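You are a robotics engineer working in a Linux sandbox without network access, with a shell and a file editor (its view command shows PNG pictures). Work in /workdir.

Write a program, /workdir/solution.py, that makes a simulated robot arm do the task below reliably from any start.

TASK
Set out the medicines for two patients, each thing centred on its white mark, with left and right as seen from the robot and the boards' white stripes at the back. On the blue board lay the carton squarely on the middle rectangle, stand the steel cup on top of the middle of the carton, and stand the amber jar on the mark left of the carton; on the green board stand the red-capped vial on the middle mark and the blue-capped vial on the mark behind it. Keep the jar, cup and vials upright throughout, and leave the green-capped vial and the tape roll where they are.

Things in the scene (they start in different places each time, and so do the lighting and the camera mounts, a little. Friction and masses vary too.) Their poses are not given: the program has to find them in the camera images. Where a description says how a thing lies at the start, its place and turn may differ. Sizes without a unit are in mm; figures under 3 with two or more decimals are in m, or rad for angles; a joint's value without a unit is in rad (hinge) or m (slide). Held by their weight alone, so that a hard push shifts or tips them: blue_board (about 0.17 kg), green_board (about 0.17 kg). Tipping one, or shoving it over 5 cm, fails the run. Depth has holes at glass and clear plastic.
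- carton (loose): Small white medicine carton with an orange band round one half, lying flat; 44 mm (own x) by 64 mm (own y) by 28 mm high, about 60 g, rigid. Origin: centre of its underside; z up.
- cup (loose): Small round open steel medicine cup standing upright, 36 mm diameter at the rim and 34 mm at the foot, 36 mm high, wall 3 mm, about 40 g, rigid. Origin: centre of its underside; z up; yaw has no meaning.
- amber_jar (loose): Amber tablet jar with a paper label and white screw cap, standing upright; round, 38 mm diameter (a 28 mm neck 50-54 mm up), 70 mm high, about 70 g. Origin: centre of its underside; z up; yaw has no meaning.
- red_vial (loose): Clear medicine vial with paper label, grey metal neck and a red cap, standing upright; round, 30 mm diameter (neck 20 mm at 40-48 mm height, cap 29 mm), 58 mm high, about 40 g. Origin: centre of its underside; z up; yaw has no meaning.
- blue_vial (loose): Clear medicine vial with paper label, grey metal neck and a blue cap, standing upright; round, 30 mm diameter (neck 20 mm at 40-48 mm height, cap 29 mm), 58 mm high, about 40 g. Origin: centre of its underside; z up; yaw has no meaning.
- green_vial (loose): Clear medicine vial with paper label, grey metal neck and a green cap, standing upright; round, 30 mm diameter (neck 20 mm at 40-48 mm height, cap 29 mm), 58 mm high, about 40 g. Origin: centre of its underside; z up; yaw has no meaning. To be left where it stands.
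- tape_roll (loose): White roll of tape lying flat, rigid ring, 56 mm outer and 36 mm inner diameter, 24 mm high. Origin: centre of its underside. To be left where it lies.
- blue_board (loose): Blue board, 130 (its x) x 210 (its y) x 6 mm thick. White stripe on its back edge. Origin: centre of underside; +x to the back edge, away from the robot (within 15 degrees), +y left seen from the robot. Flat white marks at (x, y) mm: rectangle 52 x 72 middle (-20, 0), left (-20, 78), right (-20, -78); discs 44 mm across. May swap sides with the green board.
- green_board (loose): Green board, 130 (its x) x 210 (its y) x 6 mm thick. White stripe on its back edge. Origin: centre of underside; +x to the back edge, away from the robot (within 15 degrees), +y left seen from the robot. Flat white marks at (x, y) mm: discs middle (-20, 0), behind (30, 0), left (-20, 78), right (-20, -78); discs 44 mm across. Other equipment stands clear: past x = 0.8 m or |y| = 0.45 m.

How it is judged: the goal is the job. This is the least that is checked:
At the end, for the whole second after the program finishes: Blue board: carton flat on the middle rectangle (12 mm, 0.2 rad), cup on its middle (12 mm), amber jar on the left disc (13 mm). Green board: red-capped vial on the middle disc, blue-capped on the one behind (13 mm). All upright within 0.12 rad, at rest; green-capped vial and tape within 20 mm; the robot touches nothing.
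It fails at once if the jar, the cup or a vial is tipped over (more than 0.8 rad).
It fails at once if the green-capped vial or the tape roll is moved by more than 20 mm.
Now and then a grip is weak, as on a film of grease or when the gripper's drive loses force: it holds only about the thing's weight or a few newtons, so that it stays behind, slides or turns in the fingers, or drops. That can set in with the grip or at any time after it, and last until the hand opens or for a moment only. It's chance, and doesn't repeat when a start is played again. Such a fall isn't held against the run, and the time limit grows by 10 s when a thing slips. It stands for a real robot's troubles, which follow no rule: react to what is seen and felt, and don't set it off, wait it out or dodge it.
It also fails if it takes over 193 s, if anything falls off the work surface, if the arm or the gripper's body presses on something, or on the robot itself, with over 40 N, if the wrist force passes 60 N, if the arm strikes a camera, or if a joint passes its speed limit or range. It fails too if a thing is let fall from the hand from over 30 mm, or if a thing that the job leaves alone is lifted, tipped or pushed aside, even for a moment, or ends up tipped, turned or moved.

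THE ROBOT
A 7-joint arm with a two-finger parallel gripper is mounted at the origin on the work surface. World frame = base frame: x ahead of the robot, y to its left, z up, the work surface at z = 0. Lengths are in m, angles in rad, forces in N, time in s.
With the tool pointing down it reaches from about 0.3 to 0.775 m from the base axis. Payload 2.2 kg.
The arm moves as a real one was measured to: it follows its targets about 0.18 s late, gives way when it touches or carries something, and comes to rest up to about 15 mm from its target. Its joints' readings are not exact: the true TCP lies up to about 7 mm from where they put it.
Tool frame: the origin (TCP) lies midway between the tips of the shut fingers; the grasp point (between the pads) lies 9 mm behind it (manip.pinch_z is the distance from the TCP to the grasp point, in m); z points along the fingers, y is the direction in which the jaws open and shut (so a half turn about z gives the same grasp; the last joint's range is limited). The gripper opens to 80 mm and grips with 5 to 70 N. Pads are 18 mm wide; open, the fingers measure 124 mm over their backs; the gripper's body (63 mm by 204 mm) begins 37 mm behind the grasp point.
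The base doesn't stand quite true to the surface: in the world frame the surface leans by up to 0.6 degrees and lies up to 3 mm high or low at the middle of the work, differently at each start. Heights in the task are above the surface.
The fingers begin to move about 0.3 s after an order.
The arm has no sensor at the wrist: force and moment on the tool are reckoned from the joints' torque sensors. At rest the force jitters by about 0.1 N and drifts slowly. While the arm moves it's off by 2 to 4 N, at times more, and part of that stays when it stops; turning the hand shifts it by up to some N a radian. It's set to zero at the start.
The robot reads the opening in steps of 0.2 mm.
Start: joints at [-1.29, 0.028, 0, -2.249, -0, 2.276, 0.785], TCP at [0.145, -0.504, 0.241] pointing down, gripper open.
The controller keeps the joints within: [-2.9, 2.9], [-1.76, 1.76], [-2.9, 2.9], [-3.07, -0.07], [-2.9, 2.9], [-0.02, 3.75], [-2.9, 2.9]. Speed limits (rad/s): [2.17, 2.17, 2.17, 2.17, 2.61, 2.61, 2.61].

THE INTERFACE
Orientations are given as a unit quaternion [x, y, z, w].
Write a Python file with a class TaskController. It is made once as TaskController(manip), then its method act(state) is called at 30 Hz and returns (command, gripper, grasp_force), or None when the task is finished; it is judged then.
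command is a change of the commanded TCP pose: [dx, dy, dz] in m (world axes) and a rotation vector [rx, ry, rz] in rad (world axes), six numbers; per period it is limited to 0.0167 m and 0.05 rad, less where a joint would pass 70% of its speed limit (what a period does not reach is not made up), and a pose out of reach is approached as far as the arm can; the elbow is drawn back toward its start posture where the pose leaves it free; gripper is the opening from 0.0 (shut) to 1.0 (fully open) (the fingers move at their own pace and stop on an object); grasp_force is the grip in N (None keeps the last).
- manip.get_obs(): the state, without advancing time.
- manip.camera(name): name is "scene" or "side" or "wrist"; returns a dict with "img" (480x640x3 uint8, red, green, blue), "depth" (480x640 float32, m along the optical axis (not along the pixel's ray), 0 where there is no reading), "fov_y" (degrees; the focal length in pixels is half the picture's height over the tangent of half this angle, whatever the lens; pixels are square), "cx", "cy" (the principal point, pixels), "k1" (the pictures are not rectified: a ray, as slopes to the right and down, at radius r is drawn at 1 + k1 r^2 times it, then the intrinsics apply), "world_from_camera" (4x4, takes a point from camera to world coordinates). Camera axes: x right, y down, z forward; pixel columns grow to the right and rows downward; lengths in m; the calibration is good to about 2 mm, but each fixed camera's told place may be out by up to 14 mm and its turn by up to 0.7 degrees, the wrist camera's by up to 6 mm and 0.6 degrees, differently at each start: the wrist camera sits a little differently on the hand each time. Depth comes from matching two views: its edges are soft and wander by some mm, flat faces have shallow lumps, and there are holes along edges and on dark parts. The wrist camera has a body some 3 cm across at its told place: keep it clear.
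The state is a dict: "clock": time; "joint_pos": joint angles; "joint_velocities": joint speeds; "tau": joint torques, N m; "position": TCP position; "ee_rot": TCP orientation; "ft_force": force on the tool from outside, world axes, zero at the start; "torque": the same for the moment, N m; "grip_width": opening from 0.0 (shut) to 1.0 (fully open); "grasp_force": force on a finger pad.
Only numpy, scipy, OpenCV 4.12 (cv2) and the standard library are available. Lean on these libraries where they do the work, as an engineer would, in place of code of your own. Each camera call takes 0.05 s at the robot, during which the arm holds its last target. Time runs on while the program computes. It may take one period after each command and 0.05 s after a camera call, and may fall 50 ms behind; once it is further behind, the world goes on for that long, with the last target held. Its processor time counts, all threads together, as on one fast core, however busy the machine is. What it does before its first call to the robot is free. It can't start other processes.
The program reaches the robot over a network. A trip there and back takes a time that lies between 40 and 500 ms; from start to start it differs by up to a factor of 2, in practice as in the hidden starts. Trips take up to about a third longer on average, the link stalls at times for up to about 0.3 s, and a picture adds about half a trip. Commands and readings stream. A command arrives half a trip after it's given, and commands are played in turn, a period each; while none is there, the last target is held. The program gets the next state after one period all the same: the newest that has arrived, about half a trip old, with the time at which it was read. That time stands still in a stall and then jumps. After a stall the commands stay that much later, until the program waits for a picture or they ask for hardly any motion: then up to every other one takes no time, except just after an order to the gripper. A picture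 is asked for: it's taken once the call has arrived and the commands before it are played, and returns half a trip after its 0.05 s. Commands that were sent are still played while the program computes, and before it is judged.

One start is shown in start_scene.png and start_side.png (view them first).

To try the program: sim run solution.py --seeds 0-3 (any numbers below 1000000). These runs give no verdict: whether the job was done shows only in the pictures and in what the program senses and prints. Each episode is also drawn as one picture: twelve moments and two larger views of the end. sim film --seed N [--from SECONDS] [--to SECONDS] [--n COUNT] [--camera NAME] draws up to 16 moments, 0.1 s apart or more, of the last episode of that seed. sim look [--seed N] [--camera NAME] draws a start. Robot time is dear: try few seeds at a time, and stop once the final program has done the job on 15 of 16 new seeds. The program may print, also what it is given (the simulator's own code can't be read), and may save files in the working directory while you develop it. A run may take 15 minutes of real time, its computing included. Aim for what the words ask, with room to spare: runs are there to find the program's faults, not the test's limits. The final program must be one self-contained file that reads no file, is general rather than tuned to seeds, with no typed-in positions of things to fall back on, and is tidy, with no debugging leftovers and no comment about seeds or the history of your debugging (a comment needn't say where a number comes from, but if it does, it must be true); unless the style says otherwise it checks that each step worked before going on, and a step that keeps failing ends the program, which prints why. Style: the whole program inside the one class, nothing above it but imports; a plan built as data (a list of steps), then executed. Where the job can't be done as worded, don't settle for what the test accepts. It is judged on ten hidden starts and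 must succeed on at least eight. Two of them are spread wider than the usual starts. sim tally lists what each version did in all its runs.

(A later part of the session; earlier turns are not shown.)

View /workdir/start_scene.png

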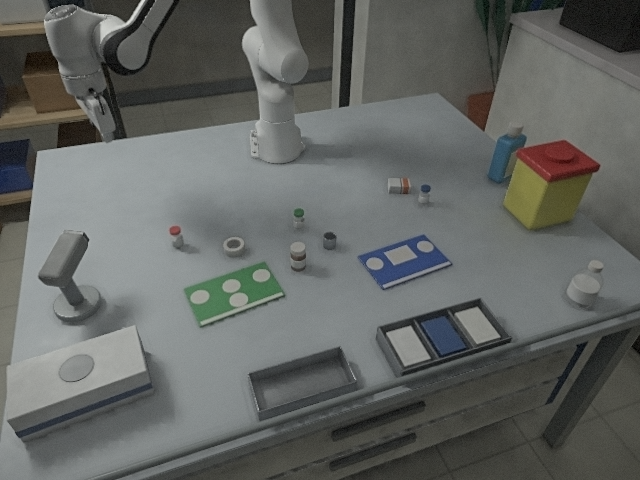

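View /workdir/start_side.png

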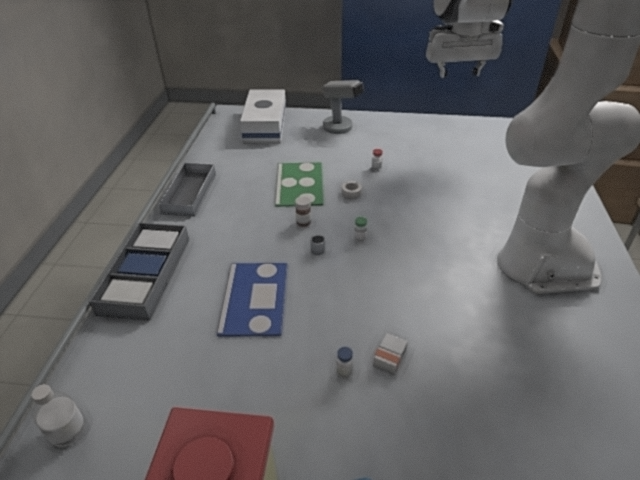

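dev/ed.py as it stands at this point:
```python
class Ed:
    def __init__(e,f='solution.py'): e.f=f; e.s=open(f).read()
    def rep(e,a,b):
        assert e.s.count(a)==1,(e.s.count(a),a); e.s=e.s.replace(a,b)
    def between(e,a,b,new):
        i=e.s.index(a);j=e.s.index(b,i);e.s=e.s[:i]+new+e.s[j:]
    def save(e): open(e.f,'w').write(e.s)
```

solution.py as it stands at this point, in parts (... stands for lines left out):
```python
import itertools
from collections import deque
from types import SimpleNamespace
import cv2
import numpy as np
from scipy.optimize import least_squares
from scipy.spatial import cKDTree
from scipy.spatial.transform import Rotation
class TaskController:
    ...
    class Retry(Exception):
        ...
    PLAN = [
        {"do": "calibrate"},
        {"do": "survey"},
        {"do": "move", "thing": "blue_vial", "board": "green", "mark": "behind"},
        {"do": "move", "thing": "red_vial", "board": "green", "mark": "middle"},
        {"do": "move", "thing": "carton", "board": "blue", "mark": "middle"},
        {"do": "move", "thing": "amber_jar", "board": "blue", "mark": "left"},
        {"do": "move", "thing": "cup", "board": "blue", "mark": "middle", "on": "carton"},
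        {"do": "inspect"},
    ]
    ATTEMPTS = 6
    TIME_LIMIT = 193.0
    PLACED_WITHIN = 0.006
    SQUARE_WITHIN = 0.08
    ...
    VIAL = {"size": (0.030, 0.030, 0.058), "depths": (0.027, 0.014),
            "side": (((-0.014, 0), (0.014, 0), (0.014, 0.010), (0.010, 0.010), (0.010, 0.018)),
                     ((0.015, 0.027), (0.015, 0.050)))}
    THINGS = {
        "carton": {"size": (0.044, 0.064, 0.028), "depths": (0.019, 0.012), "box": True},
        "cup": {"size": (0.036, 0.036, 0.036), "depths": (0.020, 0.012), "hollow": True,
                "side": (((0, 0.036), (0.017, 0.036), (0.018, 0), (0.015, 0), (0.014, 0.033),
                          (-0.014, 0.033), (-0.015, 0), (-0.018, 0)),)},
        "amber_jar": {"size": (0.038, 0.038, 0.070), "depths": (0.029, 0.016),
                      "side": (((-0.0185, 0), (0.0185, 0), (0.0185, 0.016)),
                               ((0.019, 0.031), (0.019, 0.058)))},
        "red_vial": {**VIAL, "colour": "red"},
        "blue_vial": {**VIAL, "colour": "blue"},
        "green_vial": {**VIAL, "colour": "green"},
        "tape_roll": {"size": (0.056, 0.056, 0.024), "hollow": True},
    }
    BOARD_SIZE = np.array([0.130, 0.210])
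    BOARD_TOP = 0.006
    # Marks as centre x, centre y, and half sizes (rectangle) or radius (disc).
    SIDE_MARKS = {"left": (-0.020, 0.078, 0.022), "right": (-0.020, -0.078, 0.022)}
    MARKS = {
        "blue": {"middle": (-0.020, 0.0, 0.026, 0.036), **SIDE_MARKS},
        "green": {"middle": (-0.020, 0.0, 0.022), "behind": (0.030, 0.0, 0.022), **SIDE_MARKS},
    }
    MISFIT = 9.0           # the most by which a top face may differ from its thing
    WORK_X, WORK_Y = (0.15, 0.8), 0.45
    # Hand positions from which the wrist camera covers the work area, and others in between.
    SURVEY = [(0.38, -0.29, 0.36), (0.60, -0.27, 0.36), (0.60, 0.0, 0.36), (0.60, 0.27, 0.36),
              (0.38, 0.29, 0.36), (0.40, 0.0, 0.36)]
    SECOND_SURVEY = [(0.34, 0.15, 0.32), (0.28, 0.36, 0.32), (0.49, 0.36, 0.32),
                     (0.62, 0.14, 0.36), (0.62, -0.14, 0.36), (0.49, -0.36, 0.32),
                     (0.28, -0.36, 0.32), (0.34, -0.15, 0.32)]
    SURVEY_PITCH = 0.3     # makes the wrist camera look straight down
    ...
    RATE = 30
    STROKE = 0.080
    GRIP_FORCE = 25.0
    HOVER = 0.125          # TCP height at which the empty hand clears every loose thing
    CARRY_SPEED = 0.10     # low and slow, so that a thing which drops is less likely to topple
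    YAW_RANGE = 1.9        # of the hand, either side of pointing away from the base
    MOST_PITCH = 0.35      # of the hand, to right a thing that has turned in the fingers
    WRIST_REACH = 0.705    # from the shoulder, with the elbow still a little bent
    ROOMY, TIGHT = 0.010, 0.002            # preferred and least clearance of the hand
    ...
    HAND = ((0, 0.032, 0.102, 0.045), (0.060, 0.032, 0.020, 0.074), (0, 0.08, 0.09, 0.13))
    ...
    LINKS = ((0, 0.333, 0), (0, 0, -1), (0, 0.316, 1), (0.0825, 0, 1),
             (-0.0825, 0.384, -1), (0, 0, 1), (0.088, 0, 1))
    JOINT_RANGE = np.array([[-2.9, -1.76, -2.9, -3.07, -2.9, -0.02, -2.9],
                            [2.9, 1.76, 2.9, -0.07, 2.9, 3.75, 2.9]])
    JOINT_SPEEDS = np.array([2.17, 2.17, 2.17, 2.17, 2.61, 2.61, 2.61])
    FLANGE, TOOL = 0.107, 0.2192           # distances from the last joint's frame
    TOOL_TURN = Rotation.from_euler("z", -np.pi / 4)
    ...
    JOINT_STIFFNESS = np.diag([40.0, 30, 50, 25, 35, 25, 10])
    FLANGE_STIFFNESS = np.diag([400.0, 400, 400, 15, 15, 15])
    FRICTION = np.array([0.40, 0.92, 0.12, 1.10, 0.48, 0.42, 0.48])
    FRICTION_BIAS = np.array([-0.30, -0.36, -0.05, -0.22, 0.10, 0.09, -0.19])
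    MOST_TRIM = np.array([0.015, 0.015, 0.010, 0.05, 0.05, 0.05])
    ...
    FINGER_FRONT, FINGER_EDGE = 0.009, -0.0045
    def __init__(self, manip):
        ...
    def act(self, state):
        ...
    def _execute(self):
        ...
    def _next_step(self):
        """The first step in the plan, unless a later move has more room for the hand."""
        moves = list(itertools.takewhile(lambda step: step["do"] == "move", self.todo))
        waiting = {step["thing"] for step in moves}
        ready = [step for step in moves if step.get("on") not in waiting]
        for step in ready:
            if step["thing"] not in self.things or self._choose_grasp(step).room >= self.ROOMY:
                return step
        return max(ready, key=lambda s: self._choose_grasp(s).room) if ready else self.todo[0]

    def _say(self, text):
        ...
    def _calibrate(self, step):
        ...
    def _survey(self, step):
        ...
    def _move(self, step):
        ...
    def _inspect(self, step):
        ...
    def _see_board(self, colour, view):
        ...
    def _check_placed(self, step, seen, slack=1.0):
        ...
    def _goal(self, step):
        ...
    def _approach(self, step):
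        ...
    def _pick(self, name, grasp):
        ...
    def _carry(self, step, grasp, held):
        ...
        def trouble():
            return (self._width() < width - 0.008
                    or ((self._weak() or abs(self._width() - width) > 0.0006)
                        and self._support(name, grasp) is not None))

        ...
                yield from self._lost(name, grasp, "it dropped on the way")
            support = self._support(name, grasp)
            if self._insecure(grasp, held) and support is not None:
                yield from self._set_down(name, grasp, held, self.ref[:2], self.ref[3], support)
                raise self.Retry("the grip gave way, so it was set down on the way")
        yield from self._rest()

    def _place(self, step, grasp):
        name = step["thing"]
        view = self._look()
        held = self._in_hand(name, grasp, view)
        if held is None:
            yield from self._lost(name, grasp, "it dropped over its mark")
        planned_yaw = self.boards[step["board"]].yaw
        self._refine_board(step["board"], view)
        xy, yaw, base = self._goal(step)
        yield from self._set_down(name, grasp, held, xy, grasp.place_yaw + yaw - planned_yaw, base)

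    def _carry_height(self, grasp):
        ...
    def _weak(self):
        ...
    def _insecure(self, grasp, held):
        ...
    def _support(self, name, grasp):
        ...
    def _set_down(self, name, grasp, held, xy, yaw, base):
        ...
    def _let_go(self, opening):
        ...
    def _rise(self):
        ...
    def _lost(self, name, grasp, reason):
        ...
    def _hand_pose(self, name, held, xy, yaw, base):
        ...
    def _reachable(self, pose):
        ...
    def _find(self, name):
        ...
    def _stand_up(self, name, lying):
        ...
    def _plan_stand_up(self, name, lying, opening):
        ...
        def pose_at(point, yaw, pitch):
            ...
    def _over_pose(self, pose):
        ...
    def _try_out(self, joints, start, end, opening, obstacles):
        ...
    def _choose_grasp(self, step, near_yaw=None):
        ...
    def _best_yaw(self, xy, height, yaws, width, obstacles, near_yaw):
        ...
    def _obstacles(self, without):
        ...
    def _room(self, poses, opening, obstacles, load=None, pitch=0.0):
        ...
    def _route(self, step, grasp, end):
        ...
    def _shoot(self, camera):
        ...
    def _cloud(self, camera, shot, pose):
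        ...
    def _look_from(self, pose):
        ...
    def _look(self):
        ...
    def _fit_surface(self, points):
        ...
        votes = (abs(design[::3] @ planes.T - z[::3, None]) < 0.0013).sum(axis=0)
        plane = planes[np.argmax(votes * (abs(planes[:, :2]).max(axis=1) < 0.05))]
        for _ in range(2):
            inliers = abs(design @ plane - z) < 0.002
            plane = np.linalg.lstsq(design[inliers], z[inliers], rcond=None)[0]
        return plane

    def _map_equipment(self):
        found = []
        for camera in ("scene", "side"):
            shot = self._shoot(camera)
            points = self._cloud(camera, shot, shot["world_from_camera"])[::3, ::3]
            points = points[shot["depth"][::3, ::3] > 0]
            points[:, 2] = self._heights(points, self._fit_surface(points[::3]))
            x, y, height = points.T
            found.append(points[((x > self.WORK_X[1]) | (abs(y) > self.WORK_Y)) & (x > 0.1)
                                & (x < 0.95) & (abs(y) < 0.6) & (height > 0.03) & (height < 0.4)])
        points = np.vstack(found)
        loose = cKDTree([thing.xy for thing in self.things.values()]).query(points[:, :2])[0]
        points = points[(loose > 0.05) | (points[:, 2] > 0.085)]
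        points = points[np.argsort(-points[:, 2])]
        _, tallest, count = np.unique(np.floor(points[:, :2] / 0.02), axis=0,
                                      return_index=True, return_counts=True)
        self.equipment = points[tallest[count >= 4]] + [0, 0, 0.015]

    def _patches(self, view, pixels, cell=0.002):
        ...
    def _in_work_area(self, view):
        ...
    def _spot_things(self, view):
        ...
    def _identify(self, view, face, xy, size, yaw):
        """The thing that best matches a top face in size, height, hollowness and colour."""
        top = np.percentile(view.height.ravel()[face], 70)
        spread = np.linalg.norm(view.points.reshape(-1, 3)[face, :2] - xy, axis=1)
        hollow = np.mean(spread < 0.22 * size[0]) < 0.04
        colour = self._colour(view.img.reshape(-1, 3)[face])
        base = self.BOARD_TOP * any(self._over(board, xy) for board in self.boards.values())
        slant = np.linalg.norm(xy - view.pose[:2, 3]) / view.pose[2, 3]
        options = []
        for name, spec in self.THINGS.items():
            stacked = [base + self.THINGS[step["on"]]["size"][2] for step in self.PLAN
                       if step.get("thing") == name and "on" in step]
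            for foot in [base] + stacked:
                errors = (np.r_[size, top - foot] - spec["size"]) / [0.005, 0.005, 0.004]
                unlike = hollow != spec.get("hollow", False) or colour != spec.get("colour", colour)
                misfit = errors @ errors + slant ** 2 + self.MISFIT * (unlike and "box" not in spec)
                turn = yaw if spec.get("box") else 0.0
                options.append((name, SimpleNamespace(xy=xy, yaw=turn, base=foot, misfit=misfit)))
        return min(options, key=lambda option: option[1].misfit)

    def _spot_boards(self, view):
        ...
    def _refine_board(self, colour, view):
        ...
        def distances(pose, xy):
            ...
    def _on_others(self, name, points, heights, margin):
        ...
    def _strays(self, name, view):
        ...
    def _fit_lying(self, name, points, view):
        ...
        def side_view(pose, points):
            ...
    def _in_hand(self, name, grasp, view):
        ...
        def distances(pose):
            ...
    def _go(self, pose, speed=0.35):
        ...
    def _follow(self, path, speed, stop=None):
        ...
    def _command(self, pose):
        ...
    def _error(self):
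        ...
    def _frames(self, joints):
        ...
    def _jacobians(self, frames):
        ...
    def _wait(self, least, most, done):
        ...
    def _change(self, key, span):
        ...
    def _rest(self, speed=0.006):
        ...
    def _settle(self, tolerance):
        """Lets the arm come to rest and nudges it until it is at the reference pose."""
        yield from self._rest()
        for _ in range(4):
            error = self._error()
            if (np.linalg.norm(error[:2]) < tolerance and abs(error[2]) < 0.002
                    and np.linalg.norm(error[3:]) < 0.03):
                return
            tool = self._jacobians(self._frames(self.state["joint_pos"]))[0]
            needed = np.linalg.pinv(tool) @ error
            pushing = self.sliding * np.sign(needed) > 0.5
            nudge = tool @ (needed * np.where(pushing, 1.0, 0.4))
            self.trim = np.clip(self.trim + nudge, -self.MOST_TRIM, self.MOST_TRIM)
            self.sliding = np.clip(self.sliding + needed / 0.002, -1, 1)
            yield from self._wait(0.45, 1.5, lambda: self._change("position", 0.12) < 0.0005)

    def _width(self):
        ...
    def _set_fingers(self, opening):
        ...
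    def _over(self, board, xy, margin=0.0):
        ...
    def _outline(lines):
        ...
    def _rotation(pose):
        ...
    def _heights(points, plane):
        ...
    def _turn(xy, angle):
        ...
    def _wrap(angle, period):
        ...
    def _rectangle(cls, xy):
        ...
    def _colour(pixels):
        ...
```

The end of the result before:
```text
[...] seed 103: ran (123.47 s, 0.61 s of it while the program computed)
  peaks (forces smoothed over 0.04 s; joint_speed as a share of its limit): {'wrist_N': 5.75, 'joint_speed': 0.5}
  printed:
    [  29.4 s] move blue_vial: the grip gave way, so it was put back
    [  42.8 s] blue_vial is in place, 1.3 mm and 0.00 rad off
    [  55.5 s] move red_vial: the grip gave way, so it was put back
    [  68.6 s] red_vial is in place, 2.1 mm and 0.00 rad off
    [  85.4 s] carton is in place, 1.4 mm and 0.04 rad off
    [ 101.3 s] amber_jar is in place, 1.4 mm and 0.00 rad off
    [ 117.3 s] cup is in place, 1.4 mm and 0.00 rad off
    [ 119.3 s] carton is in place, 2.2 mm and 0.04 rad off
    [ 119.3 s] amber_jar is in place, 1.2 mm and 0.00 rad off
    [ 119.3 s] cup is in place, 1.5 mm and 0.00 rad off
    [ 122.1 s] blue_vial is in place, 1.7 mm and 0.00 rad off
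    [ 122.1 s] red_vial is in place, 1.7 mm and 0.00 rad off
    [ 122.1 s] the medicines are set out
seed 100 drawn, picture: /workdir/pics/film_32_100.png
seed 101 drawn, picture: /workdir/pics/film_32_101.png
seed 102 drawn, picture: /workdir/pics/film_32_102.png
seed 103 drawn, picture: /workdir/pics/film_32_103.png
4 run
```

```bash
cd /workdir; python3 - <<'E'
import sys;sys.path.insert(0,'dev')
from ed import Ed
e=Ed()
e.between('''                unlike = hollow''','''                turn = yaw''','''                misfit = errors @ errors + slant ** 2
                if hollow != spec.get("hollow", False) or colour != spec.get("colour", colour):
                    # A box may look hollow where something stands on it.
                    misfit += self.MISFIT / 2 if "box" in spec else self.MISFIT
''')
e.rep("MISFIT = 9.0","MISFIT = 6.0")
e.rep("np.linalg.norm(error[3:]) < 0.03","np.linalg.norm(error[3:]) < 0.02")
e.rep('''        """The first step in the plan, unless a later move has more room for the hand."""''','''        """The plan's next step, unless a thing is lost or a later move has more room."""''')
e.rep('''        for step in ready:
            if''','''        for step in sorted(ready, key=lambda step: step["thing"] in self.things):
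            if''')
e.rep('''            return (self._width() < width - 0.008
''','''            """True when the thing is gone, or is slipping over a spot where it can be put."""
            return (self._width() < width - 0.008
''')
e.rep('''    def _place(self, step, grasp):
''','''    def _place(self, step, grasp):
        """Measures the held thing and the board in one picture and sets the thing down."""
''')
e.rep('''    def _map_equipment(self):
''','''    def _map_equipment(self):
        """The tops of what stands outside the work area, from the fixed cameras."""
''')
e.save()
E
cat > dev/inj2.py <<'E'

Inj=TaskController
class TaskController(Inj):
    def __init__(s,m):
        super().__init__(m); s.weakened=set(); s.wk=None; s.first=True
    def _spot_things(s,v):
        r=super()._spot_things(v)
        if len(s.P)<9: r.pop('tape_roll',None)
        return r
    def _route(s,step,grasp,end):
        if step['thing'] in WEAK and step['thing'] not in s.weakened: s.weakened.add(step['thing']); s.wk=-25
        return super()._route(step,grasp,end)
    def _try_out(s,j,a,b,o,ob):
        if s.first and b[4]!=0: return None
        return super()._try_out(j,a,b,o,ob)
    def _stand_up(s,n,l):
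        try: yield from super()._stand_up(n,l)
        finally: s.first=False
    def act(s,st):
        r=super().act(st)
        if r is not None and s.wk is not None:
            s.wk+=1
            if s.wk==0: s._say('INJECTED WEAK')
            if s.wk>=0: r=(r[0],r[1],5.)
            if s.opening>0: s.wk=None
        return r
E
(cat solution.py dev/wrap.py dev/inj.py dev/inj2.py; echo "DROP='blue_vial'; WEAK='amber_jar'") > dev/dbg_drop.py; sim run dev/dbg_drop.py --seeds 21 | grep -v -e settle -e " pick "
(cat solution.py dev/wrap.py dev/inj.py dev/inj2.py; echo "DROP=''; WEAK='red_vial carton cup'") > dev/dbg_drop.py; sim run dev/dbg_drop.py --seeds 24 | grep -v -e settle -e " pick " -e "in hand"
```

```text
seed 21: ran (186.92 s, 2.12 s of it while the program computed)
  peaks (forces smoothed over 0.04 s; joint_speed as a share of its limit): {'wrist_N': 5.24, 'joint_speed': 0.53}
  printed:
    id 49814
    [  17.2 s] shift [-1.4357 -0.3743  0.9038] trip 0.18 eq 258 red_vial[ 0.473 -0.159] blue_vial[ 0.467 -0.227] cup[ 0.438 -0.377] green_vial[ 0.595 -0.064] carton[ 0.527 -0.027] amber_jar[0.37  0.339] tape_roll[0.398 0.201] green[ 0.642 -0.306] blue[0.677 0.07 ]
    [  24.4 s]   in hand pic 12 w 29.1 f 23.1 x -2.4 top -27.8 pitch 0.018
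    [  25.7 s] INJECTED DROP
    [  27.0 s]   in hand pic 13 w 0.5 f 0.0 None
    [  29.4 s] move blue_vial: it dropped on the way
    [  34.5 s] blue_vial has toppled; standing it up
    [  34.5 s] lying pic 17 namespace(middle=array([ 0.5469, -0.2633,  0.0151]), heading=np.float64(2.9763203502543716))
    [  34.5 s] plan (array([ 0.5412, -0.2623,  0.0142,  2.9763,  0.    ]), array([ 0.4563, -0.2493,  0.017 , -1.3   ,  0.    ]), array([ 0.4563, -0.2493]))
    [  54.8 s] move blue_vial: it lay awkwardly and was turned round first
    [  61.2 s] blue_vial has toppled; standing it up
    [  61.2 s] lying pic 20 namespace(middle=array([ 0.4555, -0.2483,  0.0151]), heading=np.float64(-1.2714334164898804))
    [  61.2 s] plan (array([ 0.4557, -0.249 ,  0.0161, -1.2714, -0.6109]), array([ 0.4524, -0.2432,  0.0359,  2.1416,  0.9599]), array([ 0.4563, -0.2493]))
    [  87.7 s]   in hand pic 22 w 29.1 f 25.0 x -2.9 top -27.3 pitch 0.011
    [  91.3 s]   in hand pic 23 w 29.1 f 25.0 x -3.0 top -27.3 pitch 0.012
    [  97.0 s] blue_vial is in place, 1.0 mm and 0.00 rad off
    [ 103.2 s]   in hand pic 26 w 0.5 f 0.0 None
    [ 105.7 s] move red_vial: it stayed behind when the hand rose
    [ 110.5 s]   in hand pic 29 w 28.9 f 25.0 x -1.5 top -26.8 pitch -0.001
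    [ 114.0 s]   in hand pic 30 w 28.9 f 25.0 x -1.5 top -26.7 pitch -0.001
    [ 118.5 s] red_vial is in place, 0.7 mm and 0.00 rad off
    [ 124.8 s]   in hand pic 33 w 63.3 f 25.0 x -2.4 top -18.7 pitch 0.015
    [ 128.0 s]   in hand pic 34 w 63.3 f 25.0 x -2.4 top -18.6 pitch 0.008
    [ 132.4 s] carton is in place, 1.6 mm and 0.02 rad off
    [ 138.9 s]   in hand pic 37 w 37.1 f 25.0 x -3.4 top -29.3 pitch 0.014
    [ 139.7 s] INJECTED WEAK
    [ 140.4 s]   in hand pic 38 w 37.6 f 5.0 x -3.3 top -29.2 pitch 0.011
    [ 146.0 s] move amber_jar: the grip gave way, so it was set down on the way
    [ 150.8 s]   in hand pic 40 w 37.1 f 25.0 x -2.7 top -28.1 pitch 0.008
    [ 155.1 s]   in hand pic 41 w 37.1 f 25.0 x -2.7 top -27.9 pitch 0.007
    [ 160.9 s] amber_jar is in place, 1.5 mm and 0.00 rad off
    [ 169.4 s]   in hand pic 44 w 34.2 f 24.9 x -2.1 top -20.9 pitch 0.017
    [ 176.2 s]   in hand pic 45 w 34.2 f 24.9 x -2.1 top -20.8 pitch 0.016
    [ 181.1 s] cup is in place, 1.9 mm and 0.00 rad off
    [ 182.9 s] carton is in place, 1.6 mm and 0.01 rad off
    [ 182.9 s] amber_jar is in place, 1.2 mm and 0.00 rad off
    [ 182.9 s] cup is in place, 2.8 mm and 0.00 rad off
    [ 185.3 s] blue_vial is in place, 1.3 mm and 0.00 rad off
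    [ 185.3 s] red_vial is in place, 1.4 mm and 0.00 rad off
    [ 185.3 s] the medicines are set out
seed 21 drawn, picture: /workdir/pics/film_33_21.png
1 run
seed 24: ran (147.42 s, 0.77 s of it while the program computed)
  peaks (forces smoothed over 0.04 s; joint_speed as a share of its limit): {'wrist_N': 5.47, 'joint_speed': 0.54}
  printed:
    id 1005
    [  18.8 s] shift [-3.7747  3.788  -2.574 ] trip 0.26 eq 251 amber_jar[ 0.53  -0.175] blue_vial[ 0.524 -0.076] green_vial[ 0.419 -0.233] cup[ 0.336 -0.432] red_vial[0.462 0.077] carton[0.519 0.264] tape_roll[0.415 0.361] blue[ 0.652 -0.274] green[0.654 0.273]
    [  36.1 s] blue_vial is in place, 2.3 mm and 0.00 rad off
    [  43.6 s] INJECTED WEAK
    [  49.5 s] move red_vial: the grip gave way, so it was set down on the way
    [  64.3 s] red_vial is in place, 0.5 mm and 0.00 rad off
    [  71.0 s] INJECTED WEAK
    [  76.7 s] move carton: the grip gave way, so it was set down on the way
    [  97.1 s] carton is in place, 2.3 mm and 0.02 rad off
    [ 103.9 s]   HIGH route 0.000
    [ 112.3 s] amber_jar is in place, 1.3 mm and 0.00 rad off
    [ 120.2 s] INJECTED WEAK
    [ 126.6 s] move cup: the grip gave way, so it was set down on the way
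    [ 140.8 s] cup is in place, 1.4 mm and 0.00 rad off
    [ 142.7 s] carton is in place, 1.5 mm and 0.02 rad off
    [ 142.7 s] amber_jar is in place, 1.6 mm and 0.00 rad off
    [ 142.7 s] cup is in place, 0.9 mm and 0.00 rad off
    [ 145.9 s] blue_vial is in place, 2.9 mm and 0.00 rad off
    [ 145.9 s] red_vial is in place, 1.3 mm and 0.00 rad off
    [ 145.9 s] the medicines are set out
seed 24 drawn, picture: /workdir/pics/film_34_24.png
1 run
```

```bash
cd /workdir; md5sum solution.py; for r in 200-203 204-207; do sim run solution.py --seeds $r; done | tee dev/final.log | awk '/is in place/{n++; split($0,a,"place, "); v=a[2]+0; if(v>m)m=v; split(a[2],b,"and "); w=b[2]+0; if(w>y)y=w; next} /set out|giving up/{print $0, " | checks",n,"max mm",m,"max rad",y; n=m=y=0; next} !/printed:/{print}'
```

```text
6b7525118cd5894b152b51af1aacecb0  solution.py
seed 200: ran (111.63 s, 0.58 s of it while the program computed)
  peaks (forces smoothed over 0.04 s; joint_speed as a share of its limit): {'wrist_N': 5.14, 'joint_speed': 0.51}
    [ 110.3 s] the medicines are set out  | checks 10 max mm 2 max rad 0.02
seed 201: ran (117.39 s, 0.55 s of it while the program computed)
  peaks (forces smoothed over 0.04 s; joint_speed as a share of its limit): {'wrist_N': 5.32, 'joint_speed': 0.41}
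    [  58.4 s] move carton: the grip is weak
    [ 116.0 s] the medicines are set out  | checks 10 max mm 1.4 max rad 0.02
seed 202: ran (101.62 s, 0.31 s of it while the program computed)
  peaks (forces smoothed over 0.04 s; joint_speed as a share of its limit): {'wrist_N': 4.13, 'joint_speed': 0.49}
    [ 100.2 s] the medicines are set out  | checks 10 max mm 2.4 max rad 0.02
seed 203: ran (108.85 s, 0.62 s of it while the program computed)
  peaks (forces smoothed over 0.04 s; joint_speed as a share of its limit): {'wrist_N': 4.6, 'joint_speed': 0.41}
    [ 107.5 s] the medicines are set out  | checks 10 max mm 3.1 max rad 0.01
seed 200 drawn, picture: /workdir/pics/film_38_200.png
seed 201 drawn, picture: /workdir/pics/film_38_201.png
seed 202 drawn, picture: /workdir/pics/film_38_202.png
seed 203 drawn, picture: /workdir/pics/film_38_203.png
4 run
seed 204: ran (105.67 s, 0.57 s of it while the program computed)
  peaks (forces smoothed over 0.04 s; joint_speed as a share of its limit): {'wrist_N': 4.08, 'joint_speed': 0.53}
    [ 104.3 s] the medicines are set out  | checks 10 max mm 1.7 max rad 0.02
seed 205: ran (116.64 s, 0.62 s of it while the program computed)
  peaks (forces smoothed over 0.04 s; joint_speed as a share of its limit): {'wrist_N': 5.19, 'joint_speed': 0.53}
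    [  23.3 s] move blue_vial: it stayed behind when the hand rose
    [ 115.3 s] the medicines are set out  | checks 10 max mm 1.7 max rad 0.02
seed 206: ran (120.72 s, 0.62 s of it while the program computed)
  peaks (forces smoothed over 0.04 s; joint_speed as a share of its limit): {'wrist_N': 5.63, 'joint_speed': 0.47}
    [  41.4 s] move red_vial: it stayed behind when the hand rose
    [ 119.4 s] the medicines are set out  | checks 10 max mm 1.9 max rad 0.01
seed 207: ran (115.83 s, 0.54 s of it while the program computed)
  peaks (forces smoothed over 0.04 s; joint_speed as a share of its limit): {'wrist_N': 5.3, 'joint_speed': 0.52}
    [ 114.5 s] the medicines are set out  | checks 10 max mm 1.2 max rad 0.02
seed 204 drawn, picture: /workdir/pics/film_42_204.png
seed 205 drawn, picture: /workdir/pics/film_42_205.png
seed 206 drawn, picture: /workdir/pics/film_42_206.png
seed 207 drawn, picture: /workdir/pics/film_42_207.png
4 run
```

```bash
cd /workdir; for r in 208-211 212-215; do sim run solution.py --seeds $r; done | tee -a dev/final.log | awk '/is in place/{n++; split($0,a,"place, "); v=a[2]+0; if(v>m)m=v; split(a[2],b,"and "); w=b[2]+0; if(w>y)y=w; next} /set out|giving up/{print $0, " | checks",n,"max mm",m,"max rad",y; n=m=y=0; next} !/printed:/{print}'; sim tally
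```

```text
seed 208: ran (121.21 s, 0.6 s of it while the program computed)
  peaks (forces smoothed over 0.04 s; joint_speed as a share of its limit): {'wrist_N': 5.14, 'joint_speed': 0.51}
    [ 119.8 s] the medicines are set out  | checks 10 max mm 3.7 max rad 0.02
seed 209: ran (117.14 s, 0.65 s of it while the program computed)
  peaks (forces smoothed over 0.04 s; joint_speed as a share of its limit): {'wrist_N': 3.42, 'joint_speed': 0.52}
    [  74.7 s] move amber_jar: it stayed behind when the hand rose
    [ 115.8 s] the medicines are set out  | checks 10 max mm 2.3 max rad 0.02
seed 210: ran (101.32 s, 0.47 s of it while the program computed)
  peaks (forces smoothed over 0.04 s; joint_speed as a share of its limit): {'wrist_N': 3.38, 'joint_speed': 0.51}
    [ 100.0 s] the medicines are set out  | checks 10 max mm 1.9 max rad 0.01
seed 211: ran (168.44 s, 0.95 s of it while the program computed)
  peaks (forces smoothed over 0.04 s; joint_speed as a share of its limit): {'wrist_N': 5.1, 'joint_speed': 0.52}
    [  49.8 s] move red_vial: the grip gave way, so it was put back
    [  88.1 s] move carton: carton is 16.3 mm and 0.22 rad off
    [  99.3 s] move carton: the grip gave way, so it was put back
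    [ 107.9 s] move carton: it stayed behind when the hand rose
    [ 167.1 s] the medicines are set out  | checks 10 max mm 3 max rad 0.01
seed 208 drawn, picture: /workdir/pics/film_46_208.png
seed 209 drawn, picture: /workdir/pics/film_46_209.png
seed 210 drawn, picture: /workdir/pics/film_46_210.png
seed 211 drawn, picture: /workdir/pics/film_46_211.png
4 run
seed 212: ran (131.11 s, 0.56 s of it while the program computed)
  peaks (forces smoothed over 0.04 s; joint_speed as a share of its limit): {'wrist_N': 4.17, 'joint_speed': 0.49}
    [  45.4 s] move red_vial: it stayed behind when the hand rose
    [  93.0 s] move amber_jar: it stayed behind when the hand rose
    [ 129.8 s] the medicines are set out  | checks 10 max mm 2.4 max rad 0.01
seed 213: ran (111.72 s, 0.51 s of it while the program computed)
  peaks (forces smoothed over 0.04 s; joint_speed as a share of its limit): {'wrist_N': 4.9, 'joint_speed': 0.48}
    [ 110.4 s] the medicines are set out  | checks 10 max mm 1.9 max rad 0.03
seed 214: ran (108.97 s, 0.36 s of it while the program computed)
  peaks (forces smoothed over 0.04 s; joint_speed as a share of its limit): {'wrist_N': 4.36, 'joint_speed': 0.53}
    [ 107.6 s] the medicines are set out  | checks 10 max mm 2 max rad 0.02
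seed 215: ran (105.44 s, 0.72 s of it while the program computed)
  peaks (forces smoothed over 0.04 s; joint_speed as a share of its limit): {'wrist_N': 5.38, 'joint_speed': 0.51}
    [ 104.1 s] the medicines are set out  | checks 10 max mm 2.3 max rad 0
seed 212 drawn, picture: /workdir/pics/film_50_212.png
seed 213 drawn, picture: /workdir/pics/film_50_213.png
seed 214 drawn, picture: /workdir/pics/film_50_214.png
seed 215 drawn, picture: /workdir/pics/film_50_215.png
4 run
versions 1-3: 5 runs
version 4, dev/dbg.py: 4 runs, on seeds 10-13; peak wrist force 30 N, highest fall 612 mm, largest shift of a thing to be left alone 0 mm
version 5, dev/dbg.py: 6 runs, on seeds 12-17; peak wrist force 5 N, highest fall 0 mm, largest shift of a thing to be left alone 0 mm
version 6, dev/dbg_drop.py: 3 runs, on seeds 20-22; peak wrist force 18 N, highest fall 63 mm, largest shift of a thing to be left alone 3 mm
version 7, dev/dbg_drop.py: 3 runs, on seeds 20-22; peak wrist force 4 N, highest fall 72 mm, largest shift of a thing to be left alone 0 mm
version 8, dev/dbg_drop.py: 4 runs, on seeds 20-23; peak wrist force 5 N, highest fall 81 mm, largest shift of a thing to be left alone 0 mm
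version 9, dev/dbg_drop.py: 1 runs, on seeds 21; peak wrist force 4 N, highest fall 13 mm, largest shift of a thing to be left alone 0 mm
version 10, dev/dbg_drop.py: 1 runs, on seeds 22; peak wrist force 5 N, highest fall 44 mm, largest shift of a thing to be left alone 0 mm
version 11, dev/dbg_drop.py: 1 runs, on seeds 23; peak wrist force 4 N, highest fall 93 mm, largest shift of a thing to be left alone 0 mm
version 12, solution.py: 4 runs, on seeds 100-103; peak wrist force 6 N, highest fall 0 mm, largest shift of a thing to be left alone 0 mm
version 13, dev/dbg_drop.py: 1 runs, on seeds 21; peak wrist force 5 N, highest fall 15 mm, largest shift of a thing to be left alone 0 mm
version 14, dev/dbg_drop.py: 1 runs, on seeds 24; peak wrist force 6 N, highest fall 0 mm, largest shift of a thing to be left alone 0 mm
version 15, solution.py as it stands: 16 runs, on seeds 200-215; peak wrist force 6 N, highest fall 0 mm, largest shift of a thing to be left alone 0 mm
```

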